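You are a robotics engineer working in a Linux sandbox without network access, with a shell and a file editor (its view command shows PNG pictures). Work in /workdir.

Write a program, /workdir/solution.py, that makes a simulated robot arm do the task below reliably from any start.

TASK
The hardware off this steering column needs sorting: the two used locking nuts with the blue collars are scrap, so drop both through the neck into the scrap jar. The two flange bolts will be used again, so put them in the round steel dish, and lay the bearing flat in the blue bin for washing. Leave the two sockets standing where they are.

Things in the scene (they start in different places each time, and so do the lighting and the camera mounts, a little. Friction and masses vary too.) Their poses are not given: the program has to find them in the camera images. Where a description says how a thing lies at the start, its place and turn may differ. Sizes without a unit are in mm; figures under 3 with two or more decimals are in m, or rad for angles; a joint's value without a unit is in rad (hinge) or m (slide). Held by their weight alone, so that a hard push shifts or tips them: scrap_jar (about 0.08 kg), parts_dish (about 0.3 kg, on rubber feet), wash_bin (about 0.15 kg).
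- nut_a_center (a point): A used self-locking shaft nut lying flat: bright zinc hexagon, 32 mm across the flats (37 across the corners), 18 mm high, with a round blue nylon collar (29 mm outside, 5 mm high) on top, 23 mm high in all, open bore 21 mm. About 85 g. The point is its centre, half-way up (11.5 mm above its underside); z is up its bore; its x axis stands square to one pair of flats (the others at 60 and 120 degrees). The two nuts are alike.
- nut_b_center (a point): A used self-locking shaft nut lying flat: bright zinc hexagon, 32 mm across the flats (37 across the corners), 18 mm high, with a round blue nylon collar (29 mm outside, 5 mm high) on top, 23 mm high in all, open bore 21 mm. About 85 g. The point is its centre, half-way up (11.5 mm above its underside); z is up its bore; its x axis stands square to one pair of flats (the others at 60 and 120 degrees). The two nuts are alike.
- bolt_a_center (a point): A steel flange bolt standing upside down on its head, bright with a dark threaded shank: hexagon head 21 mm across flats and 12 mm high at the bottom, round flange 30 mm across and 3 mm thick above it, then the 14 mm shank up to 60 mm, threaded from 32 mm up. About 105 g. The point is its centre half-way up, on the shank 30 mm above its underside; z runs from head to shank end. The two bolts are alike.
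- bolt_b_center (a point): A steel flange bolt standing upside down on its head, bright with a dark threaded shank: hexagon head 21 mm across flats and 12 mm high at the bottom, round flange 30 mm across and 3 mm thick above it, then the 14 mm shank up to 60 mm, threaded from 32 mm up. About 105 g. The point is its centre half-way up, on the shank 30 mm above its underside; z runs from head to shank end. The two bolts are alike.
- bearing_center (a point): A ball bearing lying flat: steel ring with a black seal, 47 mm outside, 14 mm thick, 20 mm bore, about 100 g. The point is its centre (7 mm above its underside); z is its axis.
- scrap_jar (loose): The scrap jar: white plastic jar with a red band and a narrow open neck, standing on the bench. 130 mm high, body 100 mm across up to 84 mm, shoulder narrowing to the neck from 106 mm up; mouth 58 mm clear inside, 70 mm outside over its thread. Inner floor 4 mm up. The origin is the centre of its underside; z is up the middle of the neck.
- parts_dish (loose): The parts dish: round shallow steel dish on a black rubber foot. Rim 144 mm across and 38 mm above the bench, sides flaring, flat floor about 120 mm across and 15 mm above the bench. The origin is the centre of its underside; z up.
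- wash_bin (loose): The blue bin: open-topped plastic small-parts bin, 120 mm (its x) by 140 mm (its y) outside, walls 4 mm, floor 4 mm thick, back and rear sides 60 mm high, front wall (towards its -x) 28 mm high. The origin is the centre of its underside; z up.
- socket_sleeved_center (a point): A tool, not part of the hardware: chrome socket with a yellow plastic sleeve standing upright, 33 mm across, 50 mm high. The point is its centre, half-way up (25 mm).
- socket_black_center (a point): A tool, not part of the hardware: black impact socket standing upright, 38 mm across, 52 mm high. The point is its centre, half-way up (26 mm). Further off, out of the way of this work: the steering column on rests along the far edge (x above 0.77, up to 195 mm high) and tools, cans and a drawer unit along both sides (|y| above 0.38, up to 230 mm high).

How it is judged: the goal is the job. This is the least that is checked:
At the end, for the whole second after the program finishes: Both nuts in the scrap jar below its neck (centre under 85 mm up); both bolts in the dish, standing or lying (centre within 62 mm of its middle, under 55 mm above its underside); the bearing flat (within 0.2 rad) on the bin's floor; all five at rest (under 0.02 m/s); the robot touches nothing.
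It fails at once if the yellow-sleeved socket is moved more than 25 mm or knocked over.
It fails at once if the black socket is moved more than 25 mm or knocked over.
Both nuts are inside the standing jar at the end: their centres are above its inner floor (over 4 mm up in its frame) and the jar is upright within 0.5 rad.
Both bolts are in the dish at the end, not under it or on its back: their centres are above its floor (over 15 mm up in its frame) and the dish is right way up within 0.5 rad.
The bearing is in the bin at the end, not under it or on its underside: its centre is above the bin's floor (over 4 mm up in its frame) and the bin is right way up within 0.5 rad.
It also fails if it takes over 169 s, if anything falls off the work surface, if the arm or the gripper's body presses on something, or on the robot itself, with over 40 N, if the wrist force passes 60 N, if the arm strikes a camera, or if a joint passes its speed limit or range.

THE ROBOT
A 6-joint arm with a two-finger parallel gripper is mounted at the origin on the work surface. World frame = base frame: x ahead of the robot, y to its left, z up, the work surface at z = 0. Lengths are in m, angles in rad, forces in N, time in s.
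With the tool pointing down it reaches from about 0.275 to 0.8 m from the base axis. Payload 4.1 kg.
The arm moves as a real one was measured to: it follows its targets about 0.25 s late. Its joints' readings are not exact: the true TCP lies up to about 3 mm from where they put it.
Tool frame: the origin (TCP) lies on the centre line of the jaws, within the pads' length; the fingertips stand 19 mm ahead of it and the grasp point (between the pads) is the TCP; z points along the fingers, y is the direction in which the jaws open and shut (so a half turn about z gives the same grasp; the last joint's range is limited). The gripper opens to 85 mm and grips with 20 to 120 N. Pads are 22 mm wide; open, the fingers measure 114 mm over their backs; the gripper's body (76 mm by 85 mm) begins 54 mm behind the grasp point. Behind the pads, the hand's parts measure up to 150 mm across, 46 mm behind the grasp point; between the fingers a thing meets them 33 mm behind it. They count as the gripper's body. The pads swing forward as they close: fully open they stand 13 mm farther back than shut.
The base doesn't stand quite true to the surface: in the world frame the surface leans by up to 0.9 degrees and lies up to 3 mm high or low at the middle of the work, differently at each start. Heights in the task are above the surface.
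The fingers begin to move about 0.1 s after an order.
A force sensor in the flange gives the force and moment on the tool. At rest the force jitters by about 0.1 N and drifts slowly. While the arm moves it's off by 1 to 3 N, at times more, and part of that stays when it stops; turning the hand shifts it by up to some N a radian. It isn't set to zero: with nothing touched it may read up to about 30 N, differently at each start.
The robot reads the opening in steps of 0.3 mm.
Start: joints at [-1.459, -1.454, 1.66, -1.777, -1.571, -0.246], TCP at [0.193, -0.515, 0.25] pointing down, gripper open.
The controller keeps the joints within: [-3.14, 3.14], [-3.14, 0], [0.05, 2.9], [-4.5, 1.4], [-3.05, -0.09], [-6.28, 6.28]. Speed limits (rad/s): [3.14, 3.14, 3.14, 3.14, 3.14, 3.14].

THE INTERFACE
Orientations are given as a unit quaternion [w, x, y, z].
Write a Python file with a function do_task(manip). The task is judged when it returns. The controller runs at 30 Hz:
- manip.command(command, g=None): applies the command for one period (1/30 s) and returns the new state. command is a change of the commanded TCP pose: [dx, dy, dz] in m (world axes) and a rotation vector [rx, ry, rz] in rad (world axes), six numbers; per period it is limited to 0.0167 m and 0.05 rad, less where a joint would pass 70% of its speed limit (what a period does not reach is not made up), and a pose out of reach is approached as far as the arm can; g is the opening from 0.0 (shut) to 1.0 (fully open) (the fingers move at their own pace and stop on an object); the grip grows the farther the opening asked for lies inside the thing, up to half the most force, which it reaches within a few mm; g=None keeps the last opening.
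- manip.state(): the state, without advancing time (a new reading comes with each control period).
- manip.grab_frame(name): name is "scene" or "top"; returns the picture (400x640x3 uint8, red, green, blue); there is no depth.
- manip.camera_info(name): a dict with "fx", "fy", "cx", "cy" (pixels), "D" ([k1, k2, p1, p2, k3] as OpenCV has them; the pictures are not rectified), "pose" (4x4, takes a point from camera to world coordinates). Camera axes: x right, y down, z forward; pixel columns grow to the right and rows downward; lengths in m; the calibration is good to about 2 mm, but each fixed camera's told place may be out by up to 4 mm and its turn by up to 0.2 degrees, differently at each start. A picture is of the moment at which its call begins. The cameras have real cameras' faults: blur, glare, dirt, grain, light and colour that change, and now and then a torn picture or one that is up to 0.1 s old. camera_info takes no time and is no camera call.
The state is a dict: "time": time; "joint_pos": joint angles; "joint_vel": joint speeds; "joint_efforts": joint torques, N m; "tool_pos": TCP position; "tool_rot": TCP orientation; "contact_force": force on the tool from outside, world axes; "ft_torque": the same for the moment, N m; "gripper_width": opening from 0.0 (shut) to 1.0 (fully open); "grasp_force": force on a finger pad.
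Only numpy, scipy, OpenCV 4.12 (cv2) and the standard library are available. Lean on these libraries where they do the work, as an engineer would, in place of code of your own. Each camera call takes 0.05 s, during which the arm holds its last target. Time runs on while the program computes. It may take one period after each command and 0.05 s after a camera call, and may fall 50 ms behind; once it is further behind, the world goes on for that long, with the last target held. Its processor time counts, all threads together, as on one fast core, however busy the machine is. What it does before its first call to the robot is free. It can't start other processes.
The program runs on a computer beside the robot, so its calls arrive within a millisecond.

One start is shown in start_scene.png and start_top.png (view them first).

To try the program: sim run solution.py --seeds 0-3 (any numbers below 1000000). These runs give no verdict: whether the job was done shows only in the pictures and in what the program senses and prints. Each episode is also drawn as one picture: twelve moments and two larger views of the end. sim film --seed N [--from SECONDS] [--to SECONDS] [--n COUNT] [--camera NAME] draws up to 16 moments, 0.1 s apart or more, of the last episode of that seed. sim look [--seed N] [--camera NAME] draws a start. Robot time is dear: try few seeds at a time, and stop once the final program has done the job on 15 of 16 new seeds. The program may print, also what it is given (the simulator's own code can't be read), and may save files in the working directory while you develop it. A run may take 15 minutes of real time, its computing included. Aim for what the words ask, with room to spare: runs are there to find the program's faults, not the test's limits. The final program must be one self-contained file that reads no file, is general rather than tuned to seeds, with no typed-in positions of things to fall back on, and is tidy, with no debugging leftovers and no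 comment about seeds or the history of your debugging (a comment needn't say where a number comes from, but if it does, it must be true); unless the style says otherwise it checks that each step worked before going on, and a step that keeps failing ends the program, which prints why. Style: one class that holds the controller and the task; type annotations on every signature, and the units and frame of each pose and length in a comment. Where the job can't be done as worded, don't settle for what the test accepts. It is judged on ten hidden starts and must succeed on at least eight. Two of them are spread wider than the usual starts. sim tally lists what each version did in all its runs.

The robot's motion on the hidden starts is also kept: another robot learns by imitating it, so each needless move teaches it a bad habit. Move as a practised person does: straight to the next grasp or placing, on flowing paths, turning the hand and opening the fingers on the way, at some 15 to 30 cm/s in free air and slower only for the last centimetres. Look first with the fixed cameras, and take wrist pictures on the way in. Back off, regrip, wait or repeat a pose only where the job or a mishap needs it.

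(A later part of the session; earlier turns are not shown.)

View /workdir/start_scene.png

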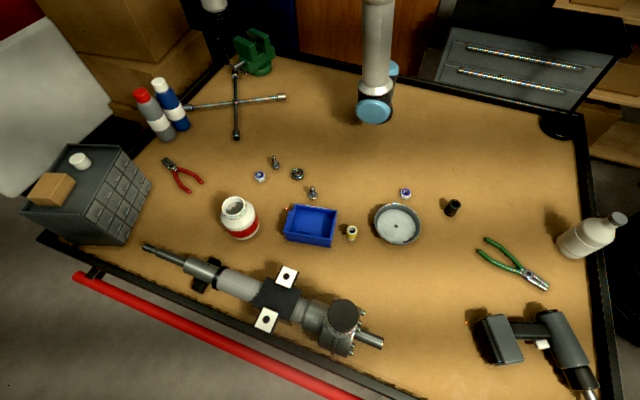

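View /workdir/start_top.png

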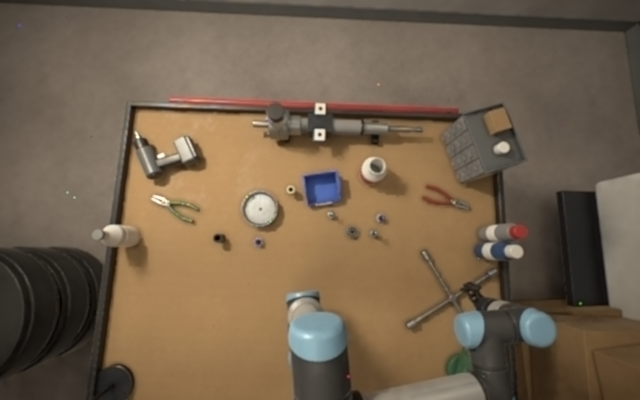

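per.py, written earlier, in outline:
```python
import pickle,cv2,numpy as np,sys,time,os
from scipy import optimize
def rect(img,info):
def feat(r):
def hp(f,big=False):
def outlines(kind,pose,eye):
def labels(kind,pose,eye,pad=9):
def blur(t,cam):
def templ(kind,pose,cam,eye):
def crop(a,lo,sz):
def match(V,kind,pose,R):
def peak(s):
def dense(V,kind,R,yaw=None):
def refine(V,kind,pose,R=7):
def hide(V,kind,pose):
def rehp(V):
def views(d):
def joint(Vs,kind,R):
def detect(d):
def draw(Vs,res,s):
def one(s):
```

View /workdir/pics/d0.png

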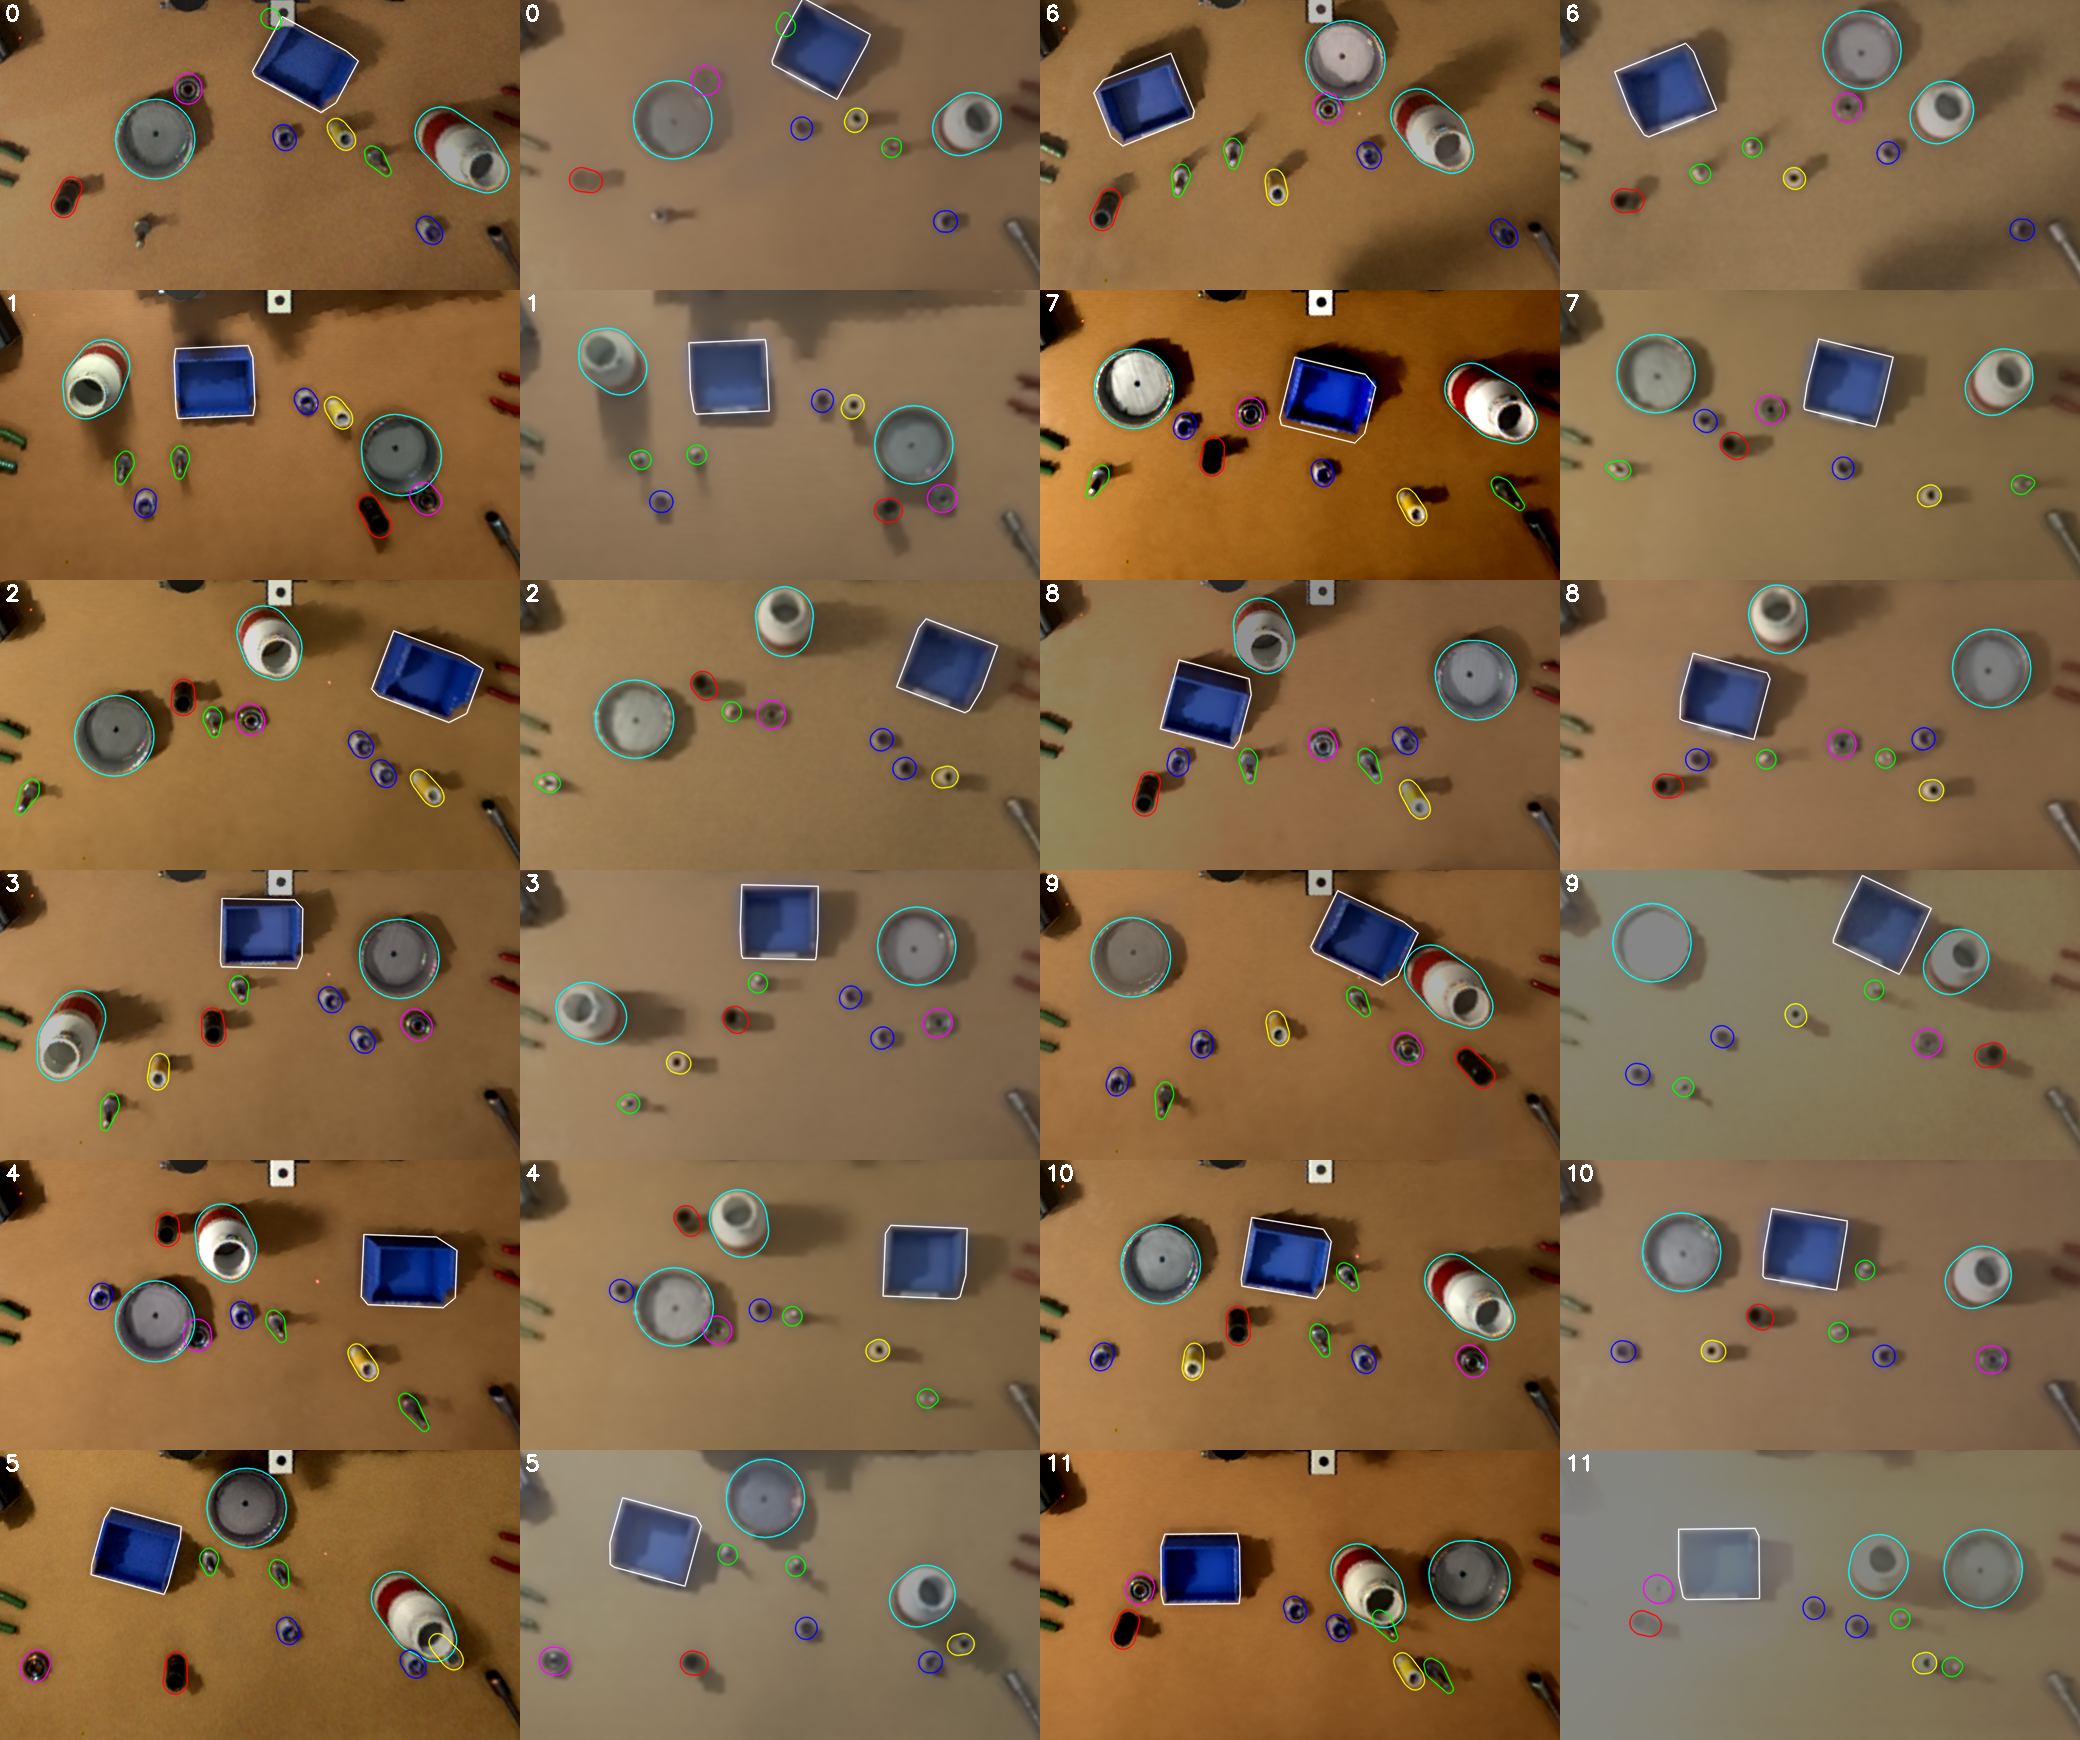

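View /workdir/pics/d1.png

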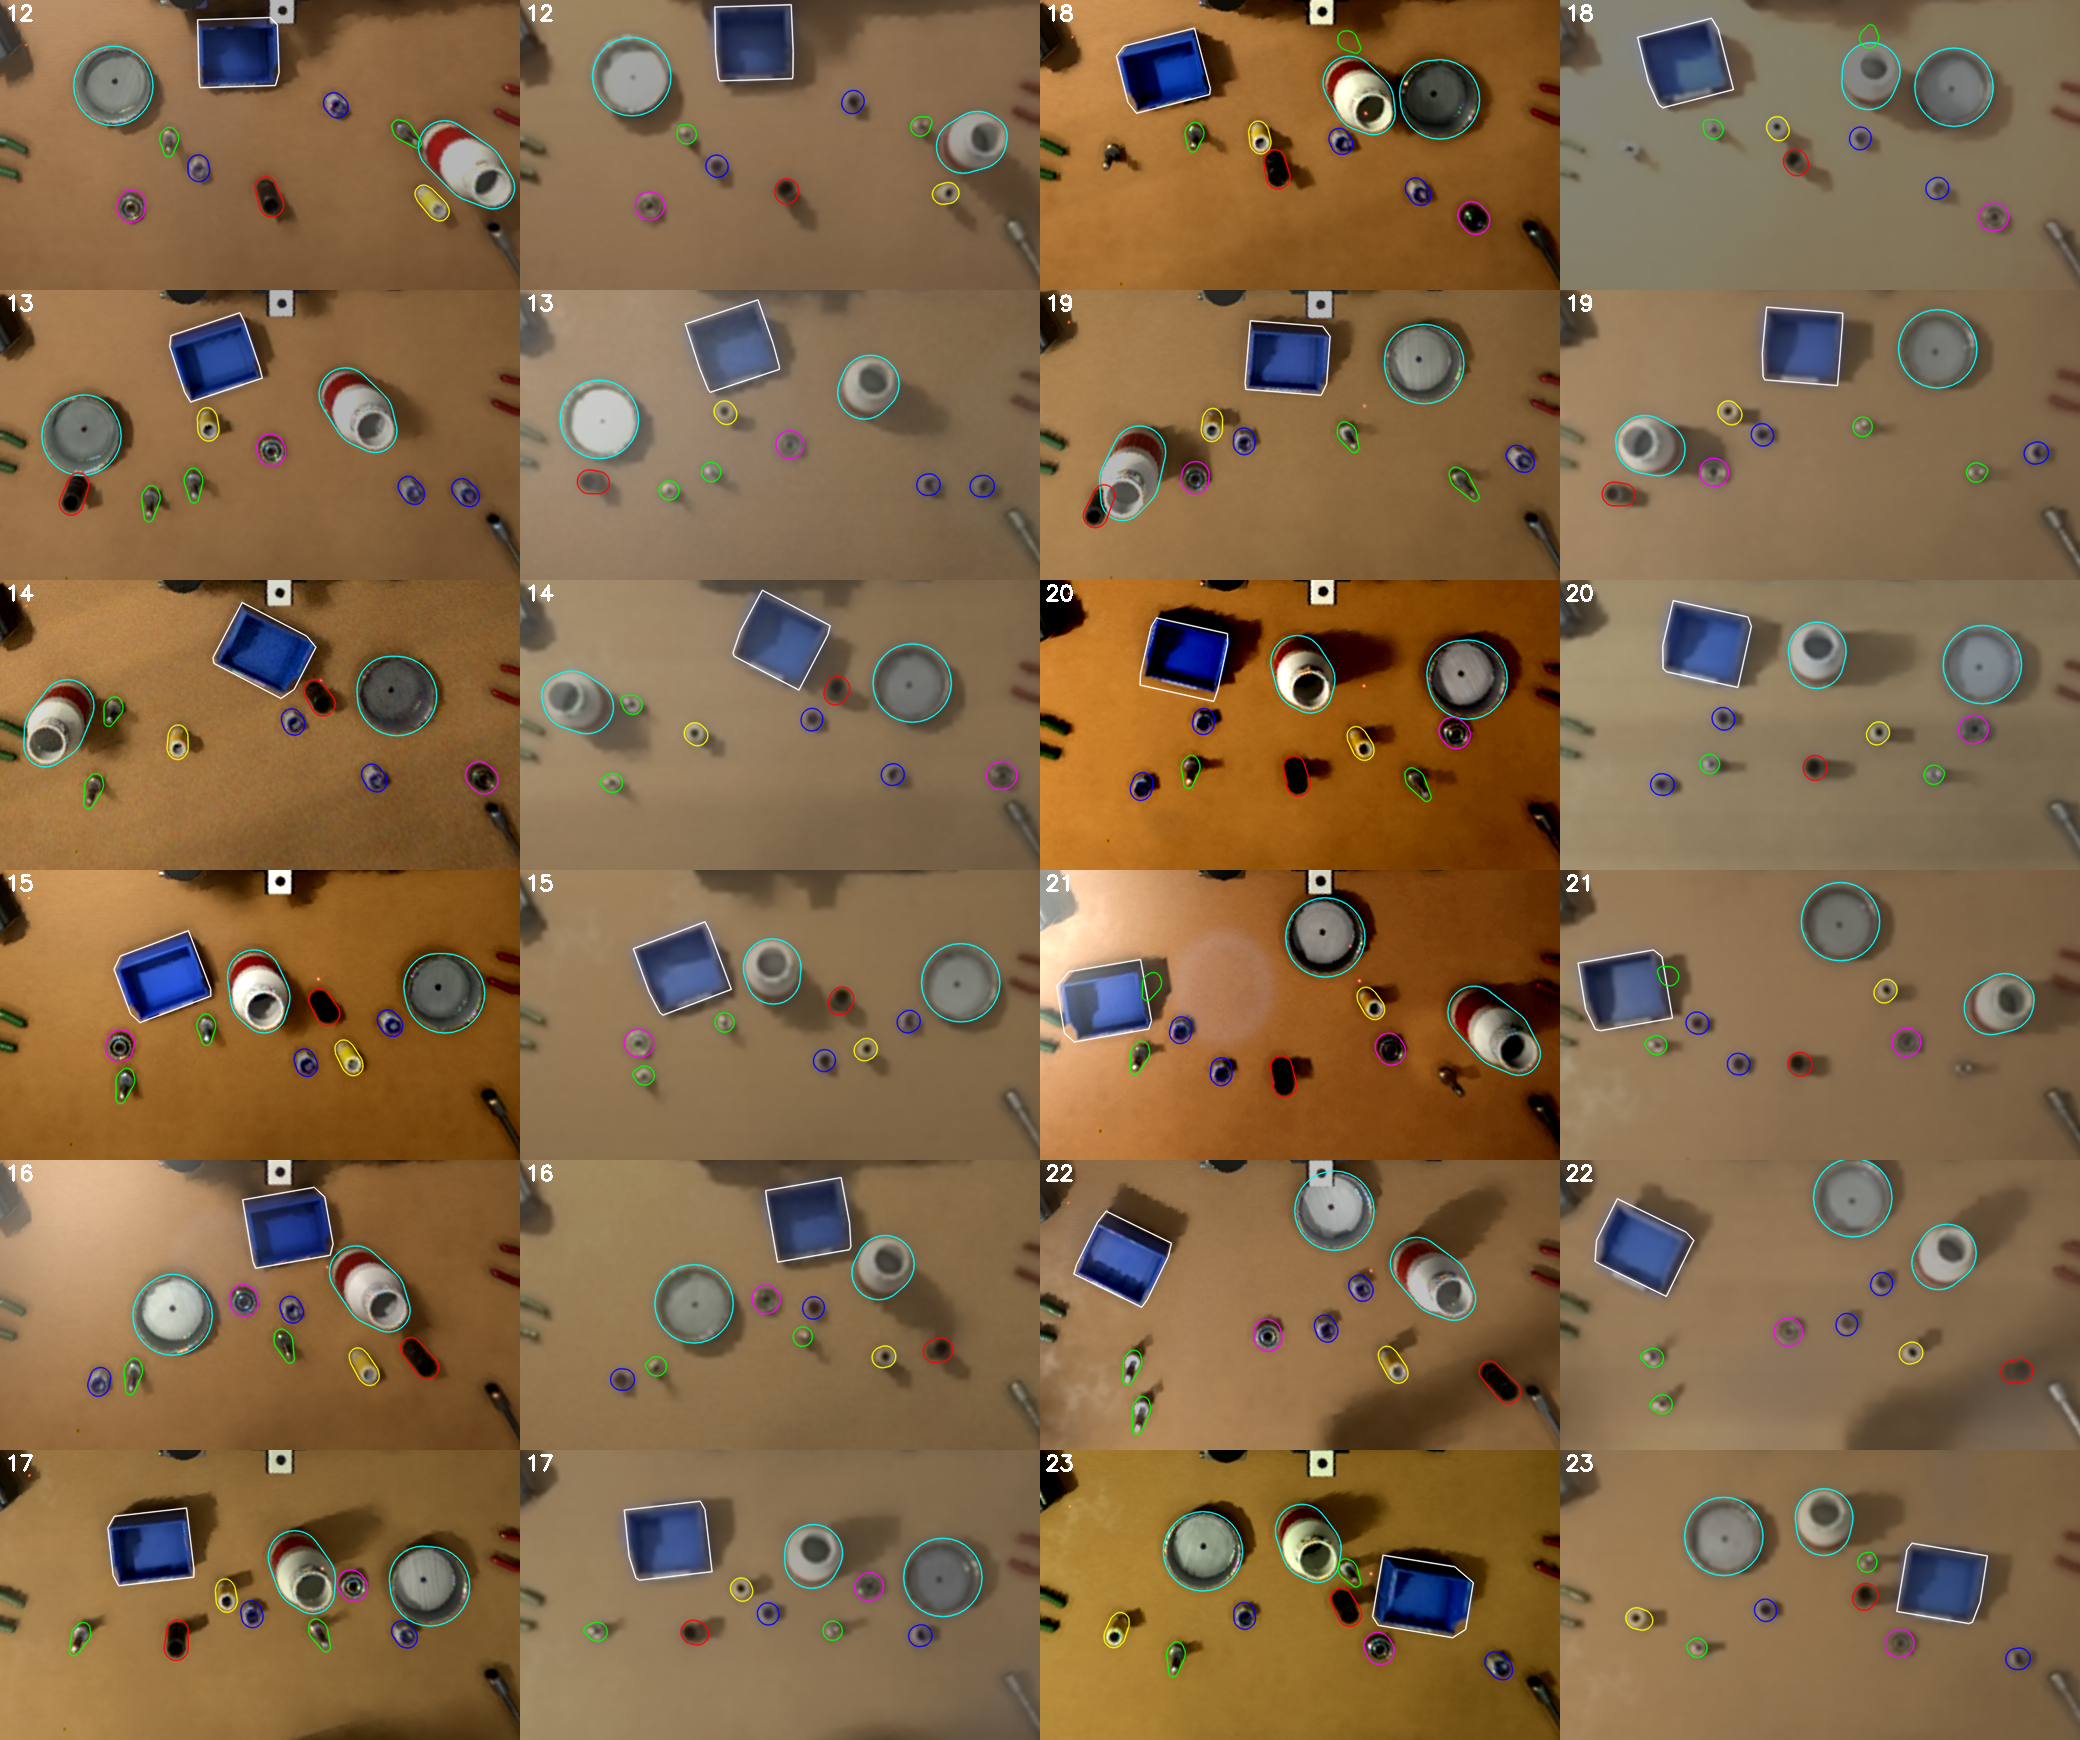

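```bash
cd /workdir; export OMP_NUM_THREADS=1 OPENBLAS_NUM_THREADS=1; cat > learn.py <<'E'
from per import *
import per
res=pickle.load(open('res.pkl','rb'))
fix={0:(.82-226*.002,.45-108*.002),18:(.82-160*.002,.45-38*.002),21:(.82-210*.002,.45-372*.002)}
data={}
for s in res:
    Vs=views(pickle.load(open(f'set/{s}.pkl','rb')));r=res[s]
    if s in fix and len(sys.argv)>1:
        i=max((5,6),key=lambda i:r[i][3][0][0][0]);r[i]=('bolt',0,0,[refine(V,'bolt',(*fix[s],0),9) for V in Vs]);print(s,r[i])
    data[s]=(Vs,r)
pickle.dump(res,open('res.pkl','wb'))
def fit(ci,kinds):
    cam=CAMS[ci];out={};err=np.zeros(3)
    for kind in kinds:
        A=[];Y=[]
        for s,(Vs,r) in data.items():
            V=Vs[ci]
            for k,_,_,f in r:
                if k!=kind or f[ci][2]<.9:continue
                im,lo,sz=labels(k,f[ci][0],V['eye']);n=len(LOOK0[k])
                M=[cv2.resize((im==i+1).astype('f4'),tuple(sz),interpolation=cv2.INTER_AREA) for i in range(n)]
                w=cv2.dilate(sum(M),np.ones((7,7)))>.5
                a=np.stack([hp(blur(np.dstack([m]*3),cam))[w] for m in M],-1);y=hp(crop(V['raw'],lo,sz))[w]
                A.append(a);Y.append(y)
        g=np.array([np.sqrt((y**2).mean()) for y in Y]);g=np.median(g)/g
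        A=np.vstack(A);Y=np.vstack([y*k for y,k in zip(Y,g)]);c=[]
        for ch in range(3):
            a=A[:,ch];G=a.T@a;lam=.02*np.trace(G)/len(G);D=np.eye(len(G))-1/len(G)
            x=np.linalg.solve(G+lam*D,a.T@Y[:,ch]);c.append(x);err[ch]+=((a@x-Y[:,ch])**2).sum()/(Y[:,ch]**2).sum()/len(kinds)
        out[kind]=np.array(c).T
    return out,err
L={}
for ci,cam in enumerate(CAMS):
    b0=BLUR[cam]
    if len(sys.argv)>1:
      for b in(.8,1.2,1.8,2.5,3.5,5,7,9):
        BLUR[cam]=(b,b,b);print(cam,b,fit(ci,['nut','bolt','bearing','yellow','jar'])[1].round(3))
    BLUR[cam]=b0;L[cam],e=fit(ci,list(LOOK0));print(e)
for k in LOOK0: print(k);print(np.hstack([L[c][k] for c in CAMS]).round(2))
pickle.dump(L,open('look.pkl','wb'))
E
python3 learn.py fix
```

```text
0 ('bolt', 0, 0, [(array([0.35240307, 0.23476645, 0.        ]), np.float32(0.5852112), np.float32(1.0)), (array([0.36635963, 0.23745594, 0.        ]), np.float32(0.6177388), np.float32(1.0))])
18 ('bolt', 0, 0, [(array([0.50111197, 0.37415527, 0.        ]), np.float32(0.48109668), np.float32(1.0)), (array([0.49969124, 0.37360844, 0.        ]), np.float32(0.5555287), np.float32(1.0))])
21 ('bolt', 0, 0, [(array([ 0.39283408, -0.2857867 ,  0.        ]), np.float32(0.25465298), np.float32(1.0)), (array([ 0.40238571, -0.28254005,  0.        ]), np.float32(0.6749117), np.float32(1.0))])
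scene 0.8 [0.629 0.411 0.668]
scene 1.2 [0.594 0.38  0.648]
scene 1.8 [0.569 0.353 0.628]
scene 2.5 [0.559 0.335 0.61 ]
scene 3.5 [0.576 0.331 0.594]
scene 5 [0.643 0.355 0.593]
scene 7 [0.741 0.402 0.618]
scene 9 [0.813 0.447 0.651]
[0.61069301 0.43043584 0.6988829 ]
top 0.8 [0.579 0.423 0.735]
top 1.2 [0.536 0.388 0.719]
top 1.8 [0.494 0.349 0.701]
top 2.5 [0.453 0.305 0.679]
top 3.5 [0.418 0.25  0.649]
top 5 [0.425 0.209 0.621]
top 7 [0.493 0.22  0.614]
top 9 [0.577 0.263 0.621]
[0.53660797 0.33571595 0.67023034]
nut
[[ 0.24  0.6  -0.03  0.11  0.16 -0.06]
 [ 0.75  1.12  0.28  0.07  0.78 -0.4 ]
 [-0.11  1.3  -0.93  0.1   0.16  0.01]
 [-0.32  0.95 -0.43 -0.42  0.24 -0.34]]
bolt
[[-0.52 -0.15 -0.13  0.07  0.21 -0.03]
 [ 0.11  0.67  0.04  0.13  0.29 -0.05]
 [-0.31  0.39 -0.03 -0.15  0.06  0.01]
 [ 0.2   0.61  0.05  0.33  0.33 -0.01]]
bearing
[[-0.5  -0.11 -0.17 -0.13  0.    0.03]
 [ 0.44  0.98  0.08  0.18  0.43 -0.05]
 [-0.41  0.32 -0.03 -0.15 -0.05  0.01]
 [ 0.36  1.12  0.15  0.16  0.5  -0.03]
 [-0.49  0.09 -0.14 -0.26  0.12  0.01]]
yellow
[[ 0.17  0.99 -0.3  -0.03  0.09  0.06]
 [ 0.33  0.01  0.43  0.09 -0.07  0.15]
 [ 0.66  0.92  0.14  0.51  0.71 -0.13]
 [-0.19  0.67 -0.09 -0.52 -0.36  0.2 ]]
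black
[[-0.88 -0.17 -0.17 -0.37 -0.09 -0.01]
 [-0.69 -0.01 -0.09 -0.27  0.08 -0.03]
 [-1.37  0.04 -0.03 -0.65 -0.11  0.01]]
jar
[[ 0.39  0.8   0.38  0.09  0.12 -0.12]
 [-0.22 -0.57 -1.   -0.18 -0.08 -0.19]
 [ 0.45  0.99  0.29  0.27  0.41 -0.  ]
 [ 0.55  0.95  0.13  0.33  0.4   0.01]
 [ 0.45  0.87  0.13  0.31  0.43  0.05]
 [ 0.8   1.04  0.08  0.64  0.52 -0.05]
 [ 0.55  0.96  0.11  0.37  0.33 -0.  ]
 [-0.16  0.59  0.12  0.04  0.32  0.03]]
dish
[[ 0.22  0.34  0.    0.08  0.29 -0.02]
 [ 0.54  0.86  0.07  0.24  0.36 -0.07]
 [ 0.2   0.77  0.05  0.02  0.21 -0.01]
 [ 0.52  0.88  0.09  0.23  0.35 -0.01]
 [-0.56  0.39 -0.06 -0.17  0.23  0.  ]]
bin
[[ 0.05  1.28 -0.55 -0.11  0.55 -0.29]]
```

```bash
cd /workdir; export OMP_NUM_THREADS=1 OPENBLAS_NUM_THREADS=1; sed -i "s/^BLUR=.*/BLUR={'scene':(2.2,3.,3.5),'top':(3.8,5.5,7.)}/" per.py; python3 learn.py >/dev/null; python3 per.py
cat > ba.py <<'E'
from per import *
res=pickle.load(open('res.pkl','rb'))
def jac(P,eye,ci):
    r=P-eye;Pj=np.array([[1,0,-r[0]/r[2]],[0,1,-r[1]/r[2]]])
    J=np.zeros((2,15));J[:,ci*6:ci*6+3]=Pj;J[:,ci*6+3:ci*6+6]=Pj@np.cross(np.eye(3),r).T
    J[:,12:]=np.outer(Pj[:,2],[1,P[0]-.55,P[1]]);return J
sd=np.array(([.0022]*3+[.0018]*3)*2+[.002,.007,.007])
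R={}
for s,r in res.items():
    d=pickle.load(open(f'set/{s}.pkl','rb'));eyes=[d[c+'_info']['pose'][:3,3] for c in CAMS]
    A=[];y=[]
    for k,_,_,f in r:
        P=np.r_[f[1][0][:2],HM[k]];A.append(jac(P,eyes[0],0)-jac(P,eyes[1],1));y.append(f[0][0][:2]-f[1][0][:2])
    A=np.vstack(A);y=np.hstack(y);w=np.ones(len(y))
    for it in range(5):
        x=np.linalg.solve(A.T@(A*w[:,None])/.0015**2+np.diag(sd**-2),A.T@(y*w)/.0015**2);e=y-A@x;w=1/(1+(e/.002)**2)
    e=e.reshape(-1,2)*1e3
    print(s,'raw',(y.reshape(-1,2).mean(0)*1e3).round(1),'plane',(x[12:]*1e3).round(1),np.linalg.norm(e,axis=1).round(1))
    for (k,*_),q in zip(r,e):R.setdefault(k,[]).append(q)
for k,v in R.items():print(k,np.mean(v,0).round(2),np.std(v,0).round(2))
E
python3 ba.py
```

```text
0 3.6s bin 0.70/0.00 jar 0.67/0.28 dis 0.64/0.19 nut 0.86/0.42 nut 0.86/0.42 bol 0.66/0.49 bol 0.63/0.49 bea 0.62/0.34 yel 0.85/0.30 bla 0.68/0.36
1 3.6s bin 0.75/0.00 jar 0.75/0.25 dis 0.68/0.18 nut 0.88/0.40 nut 0.87/0.40 bol 0.75/0.46 bol 0.67/0.46 bea 0.67/0.39 yel 0.82/0.42 bla 0.64/0.38
2 3.6s bin 0.66/0.00 jar 0.81/0.32 dis 0.66/0.18 nut 0.89/0.38 nut 0.88/0.38 bol 0.69/0.47 bol 0.62/0.47 bea 0.58/0.34 yel 0.81/0.44 bla 0.71/0.44
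3 3.7s bin 0.60/0.00 jar 0.82/0.26 dis 0.69/0.15 nut 0.88/0.38 nut 0.85/0.38 bol 0.74/0.44 bol 0.63/0.44 bea 0.66/0.33 yel 0.80/0.28 bla 0.69/0.47
4 3.6s bin 0.63/0.00 jar 0.83/0.30 dis 0.66/0.18 nut 0.86/0.39 nut 0.83/0.39 bol 0.77/0.46 bol 0.70/0.46 bea 0.64/0.35 yel 0.75/0.24 bla 0.71/0.40
5 3.6s bin 0.69/0.00 jar 0.85/0.21 dis 0.59/0.17 nut 0.86/0.62 nut 0.85/0.66 bol 0.70/0.49 bol 0.66/0.49 bea 0.51/0.48 yel 0.88/0.47 bla 0.75/0.44
6 3.6s bin 0.64/0.00 jar 0.78/0.23 dis 0.69/0.19 nut 0.88/0.46 nut 0.84/0.46 bol 0.78/0.41 bol 0.73/0.41 bea 0.75/0.32 yel 0.80/0.37 bla 0.69/0.37
7 3.6s bin 0.60/0.00 jar 0.78/0.27 dis 0.65/0.16 nut 0.83/0.41 nut 0.81/0.38 bol 0.75/0.46 bol 0.60/0.46 bea 0.65/0.30 yel 0.84/0.22 bla 0.60/0.45
8 3.5s bin 0.65/0.00 jar 0.78/0.29 dis 0.78/0.18 nut 0.88/0.37 nut 0.86/0.37 bol 0.80/0.43 bol 0.79/0.43 bea 0.78/0.35 yel 0.85/0.25 bla 0.69/0.38
9 3.5s bin 0.69/0.00 jar 0.81/0.30 dis 0.66/0.15 nut 0.82/0.38 nut 0.81/0.38 bol 0.64/0.45 bol 0.60/0.45 bea 0.65/0.32 yel 0.82/0.26 bla 0.67/0.40
10 3.4s bin 0.69/0.00 jar 0.82/0.29 dis 0.70/0.20 nut 0.89/0.32 nut 0.87/0.36 bol 0.77/0.46 bol 0.76/0.46 bea 0.65/0.36 yel 0.83/0.42 bla 0.73/0.44
11 3.3s bin 0.62/0.00 jar 0.77/0.27 dis 0.74/0.14 nut 0.84/0.39 nut 0.80/0.39 bol 0.64/0.40 bol 0.57/0.40 bea 0.51/0.37 yel 0.82/0.23 bla 0.56/0.36
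12 3.4s bin 0.66/0.00 jar 0.78/0.27 dis 0.71/0.18 nut 0.88/0.39 nut 0.84/0.39 bol 0.77/0.40 bol 0.76/0.40 bea 0.67/0.33 yel 0.83/0.27 bla 0.71/0.46
13 3.4s bin 0.72/0.00 jar 0.84/0.37 dis 0.73/0.18 nut 0.88/0.40 nut 0.86/0.40 bol 0.78/0.48 bol 0.70/0.48 bea 0.74/0.35 yel 0.82/0.40 bla 0.67/0.40
14 3.6s bin 0.68/0.00 jar 0.79/0.27 dis 0.60/0.16 nut 0.86/0.52 nut 0.86/0.55 bol 0.73/0.54 bol 0.69/0.54 bea 0.52/0.38 yel 0.83/0.40 bla 0.66/0.43
15 3.6s bin 0.75/0.00 jar 0.53/0.29 dis 0.74/0.21 nut 0.89/0.33 nut 0.88/0.33 bol 0.79/0.46 bol 0.76/0.46 bea 0.74/0.30 yel 0.84/0.40 bla 0.66/0.43
16 3.5s bin 0.75/0.00 jar 0.67/0.25 dis 0.69/0.16 nut 0.86/0.44 nut 0.82/0.44 bol 0.65/0.41 bol 0.53/0.41 bea 0.67/0.27 yel 0.84/0.30 bla 0.72/0.40
17 3.4s bin 0.69/0.00 jar 0.75/0.26 dis 0.70/0.18 nut 0.90/0.40 nut 0.84/0.40 bol 0.73/0.42 bol 0.62/0.42 bea 0.71/0.35 yel 0.83/0.39 bla 0.73/0.38
18 3.4s bin 0.67/0.00 jar 0.81/0.29 dis 0.70/0.25 nut 0.87/0.42 nut 0.86/0.42 bol 0.64/0.45 bol 0.59/0.45 bea 0.49/0.33 yel 0.81/0.40 bla 0.60/0.48
19 3.5s bin 0.64/0.00 jar 0.76/0.25 dis 0.71/0.19 nut 0.87/0.35 nut 0.86/0.36 bol 0.76/0.48 bol 0.74/0.48 bea 0.71/0.36 yel 0.72/0.44 bla 0.71/0.51
20 3.4s bin 0.53/0.00 jar 0.78/0.31 dis 0.67/0.17 nut 0.79/0.37 nut 0.77/0.37 bol 0.74/0.45 bol 0.66/0.45 bea 0.66/0.24 yel 0.79/0.29 bla 0.69/0.41
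21 3.4s bin 0.61/0.00 jar 0.75/0.28 dis 0.55/0.16 nut 0.85/0.40 nut 0.84/0.35 bol 0.68/0.38 bol 0.50/0.38 bea 0.60/0.29 yel 0.78/0.31 bla 0.67/0.41
22 3.4s bin 0.65/0.00 jar 0.81/0.22 dis 0.67/0.17 nut 0.87/0.41 nut 0.86/0.41 bol 0.77/0.41 bol 0.73/0.41 bea 0.71/0.31 yel 0.86/0.26 bla 0.70/0.22
23 3.4s bin 0.60/0.00 jar 0.83/0.30 dis 0.72/0.16 nut 0.85/0.35 nut 0.83/0.35 bol 0.71/0.41 bol 0.71/0.41 bea 0.68/0.32 yel 0.78/0.39 bla 0.67/0.41
0 raw [-11.9  -3.1] plane [ 1.6 -1.4  4.8] [5.5 0.5 0.7 0.5 1.  1.6 0.4 0.3 1.2 0.8]
1 raw [ 4.6 -5.1] plane [-0.5 -2.5  2.3] [1.3 0.9 0.6 0.7 0.8 1.1 0.4 0.7 1.7 1.2]
2 raw [-4.7  3.5] plane [0.5 3.6 5.8] [6.1 1.8 1.2 0.5 0.8 1.3 4.  1.  0.6 0.3]
3 raw [0.8 2.4] plane [-0.3  4.2  0.5] [6.8 2.4 2.7 1.4 1.7 2.7 2.1 1.1 1.6 0.7]
4 raw [-3.   0.6] plane [ 0.6 -3.8 -0.5] [4.4 0.8 1.3 0.9 1.8 4.4 0.3 0.7 2.2 1.5]
5 raw [ 0.9 -1.9] plane [ 0.2 -2.7  7.9] [1.9 0.5 1.8 0.8 0.8 0.6 2.7 1.2 1.  0.5]
6 raw [1.5 1.2] plane [ 0.  -3.  -1.1] [7.4 1.1 0.5 1.  0.3 2.5 3.1 1.2 1.1 1. ]
7 raw [-3.9  2.9] plane [0.6 3.4 2.8] [16.3  1.2  1.7  0.6  0.5  0.3  3.6  2.4  0.5  0.9]
8 raw [3.7 0. ] plane [-0.4  1.2 -0.5] [3.7 0.2 1.3 1.5 1.5 5.  3.3 2.2 1.3 1.2]
9 raw [-6.9  1.8] plane [ 0.9  2.  -1.6] [3.8 2.9 2.2 1.4 1.6 1.8 3.  1.1 0.6 0.7]
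10 raw [-0.   2.8] plane [ 0.2 -0.5  5.8] [4.8 1.1 1.3 0.8 1.6 3.5 2.3 1.7 1.7 0.9]
11 raw [ 3.9 -0.6] plane [-0.3  2.2 -5.4] [3.8 2.4 0.9 0.9 0.6 1.7 1.4 0.4 0.2 0.8]
12 raw [ 1.2 -1.9] plane [-0.   3.5 -7.8] [5.5 1.7 0.8 0.3 1.4 2.7 2.4 1.6 1.9 1.4]
13 raw [-5.5 -1.9] plane [ 0.7  0.4 -0.6] [1.3 0.5 1.  1.  0.4 1.5 0.6 1.5 1.7 1.3]
14 raw [0.8 0.1] plane [-0.3  1.2 -3.8] [4.4 1.3 1.2 1.  2.5 0.8 1.2 1.1 1.2 1.8]
15 raw [ 2.2 -0.2] plane [-0.2  1.2  4.9] [2.7 1.9 2.2 0.3 0.9 2.1 0.3 0.4 0.2 0.6]
16 raw [1.9 6.6] plane [-0.3  1.1 -2.1] [2.2 1.9 1.1 0.6 1.9 1.8 5.6 1.7 1.2 1.7]
17 raw [ 6.5 -5.6] plane [-0.5  2.4  6.4] [3.1 0.7 0.7 0.8 1.5 0.8 4.1 0.8 0.8 0.9]
18 raw [1.1 1.7] plane [-0.1  5.1 -2.2] [6.1 2.9 0.5 0.7 0.1 0.7 0.4 1.6 0.8 1.7]
19 raw [-5.3 -2.5] plane [1.  4.6 1. ] [2.8 2.  1.  0.7 1.4 3.4 1.4 1.1 1.2 0.3]
20 raw [-1.8  0.6] plane [ 0.1  7.2 -6.4] [16.9  1.9  3.   1.1  0.8  0.6  1.8  0.5  1.4  1.9]
21 raw [-8.1 -4.3] plane [ 1.2  0.3 -3.6] [7.6 1.6 1.4 0.6 1.2 1.1 2.9 0.9 1.5 1.2]
22 raw [-2.   3.8] plane [ 0.1 -1.  -4.9] [6.2 0.8 2.1 0.6 0.9 0.9 0.4 1.1 1.6 1.4]
23 raw [-5.1  4.3] plane [ 0.7  4.6 -3.2] [8.9 1.5 1.9 0.4 0.9 0.7 1.  1.5 1.6 1.6]
bin [-3.62  3.42] [4.06 2.19]
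jar [-1.03 -0.79] [0.7  0.68]
dish [-0.32  0.87] [0.99 0.72]
nut [-0.23 -0.36] [0.66 0.74]
bolt [ 0.93 -0.8 ] [1.4  1.41]
bearing [0.71 0.29] [0.81 0.57]
yellow [-0.06  0.14] [0.85 0.97]
black [0.61 0.1 ] [0.77 0.67]
```

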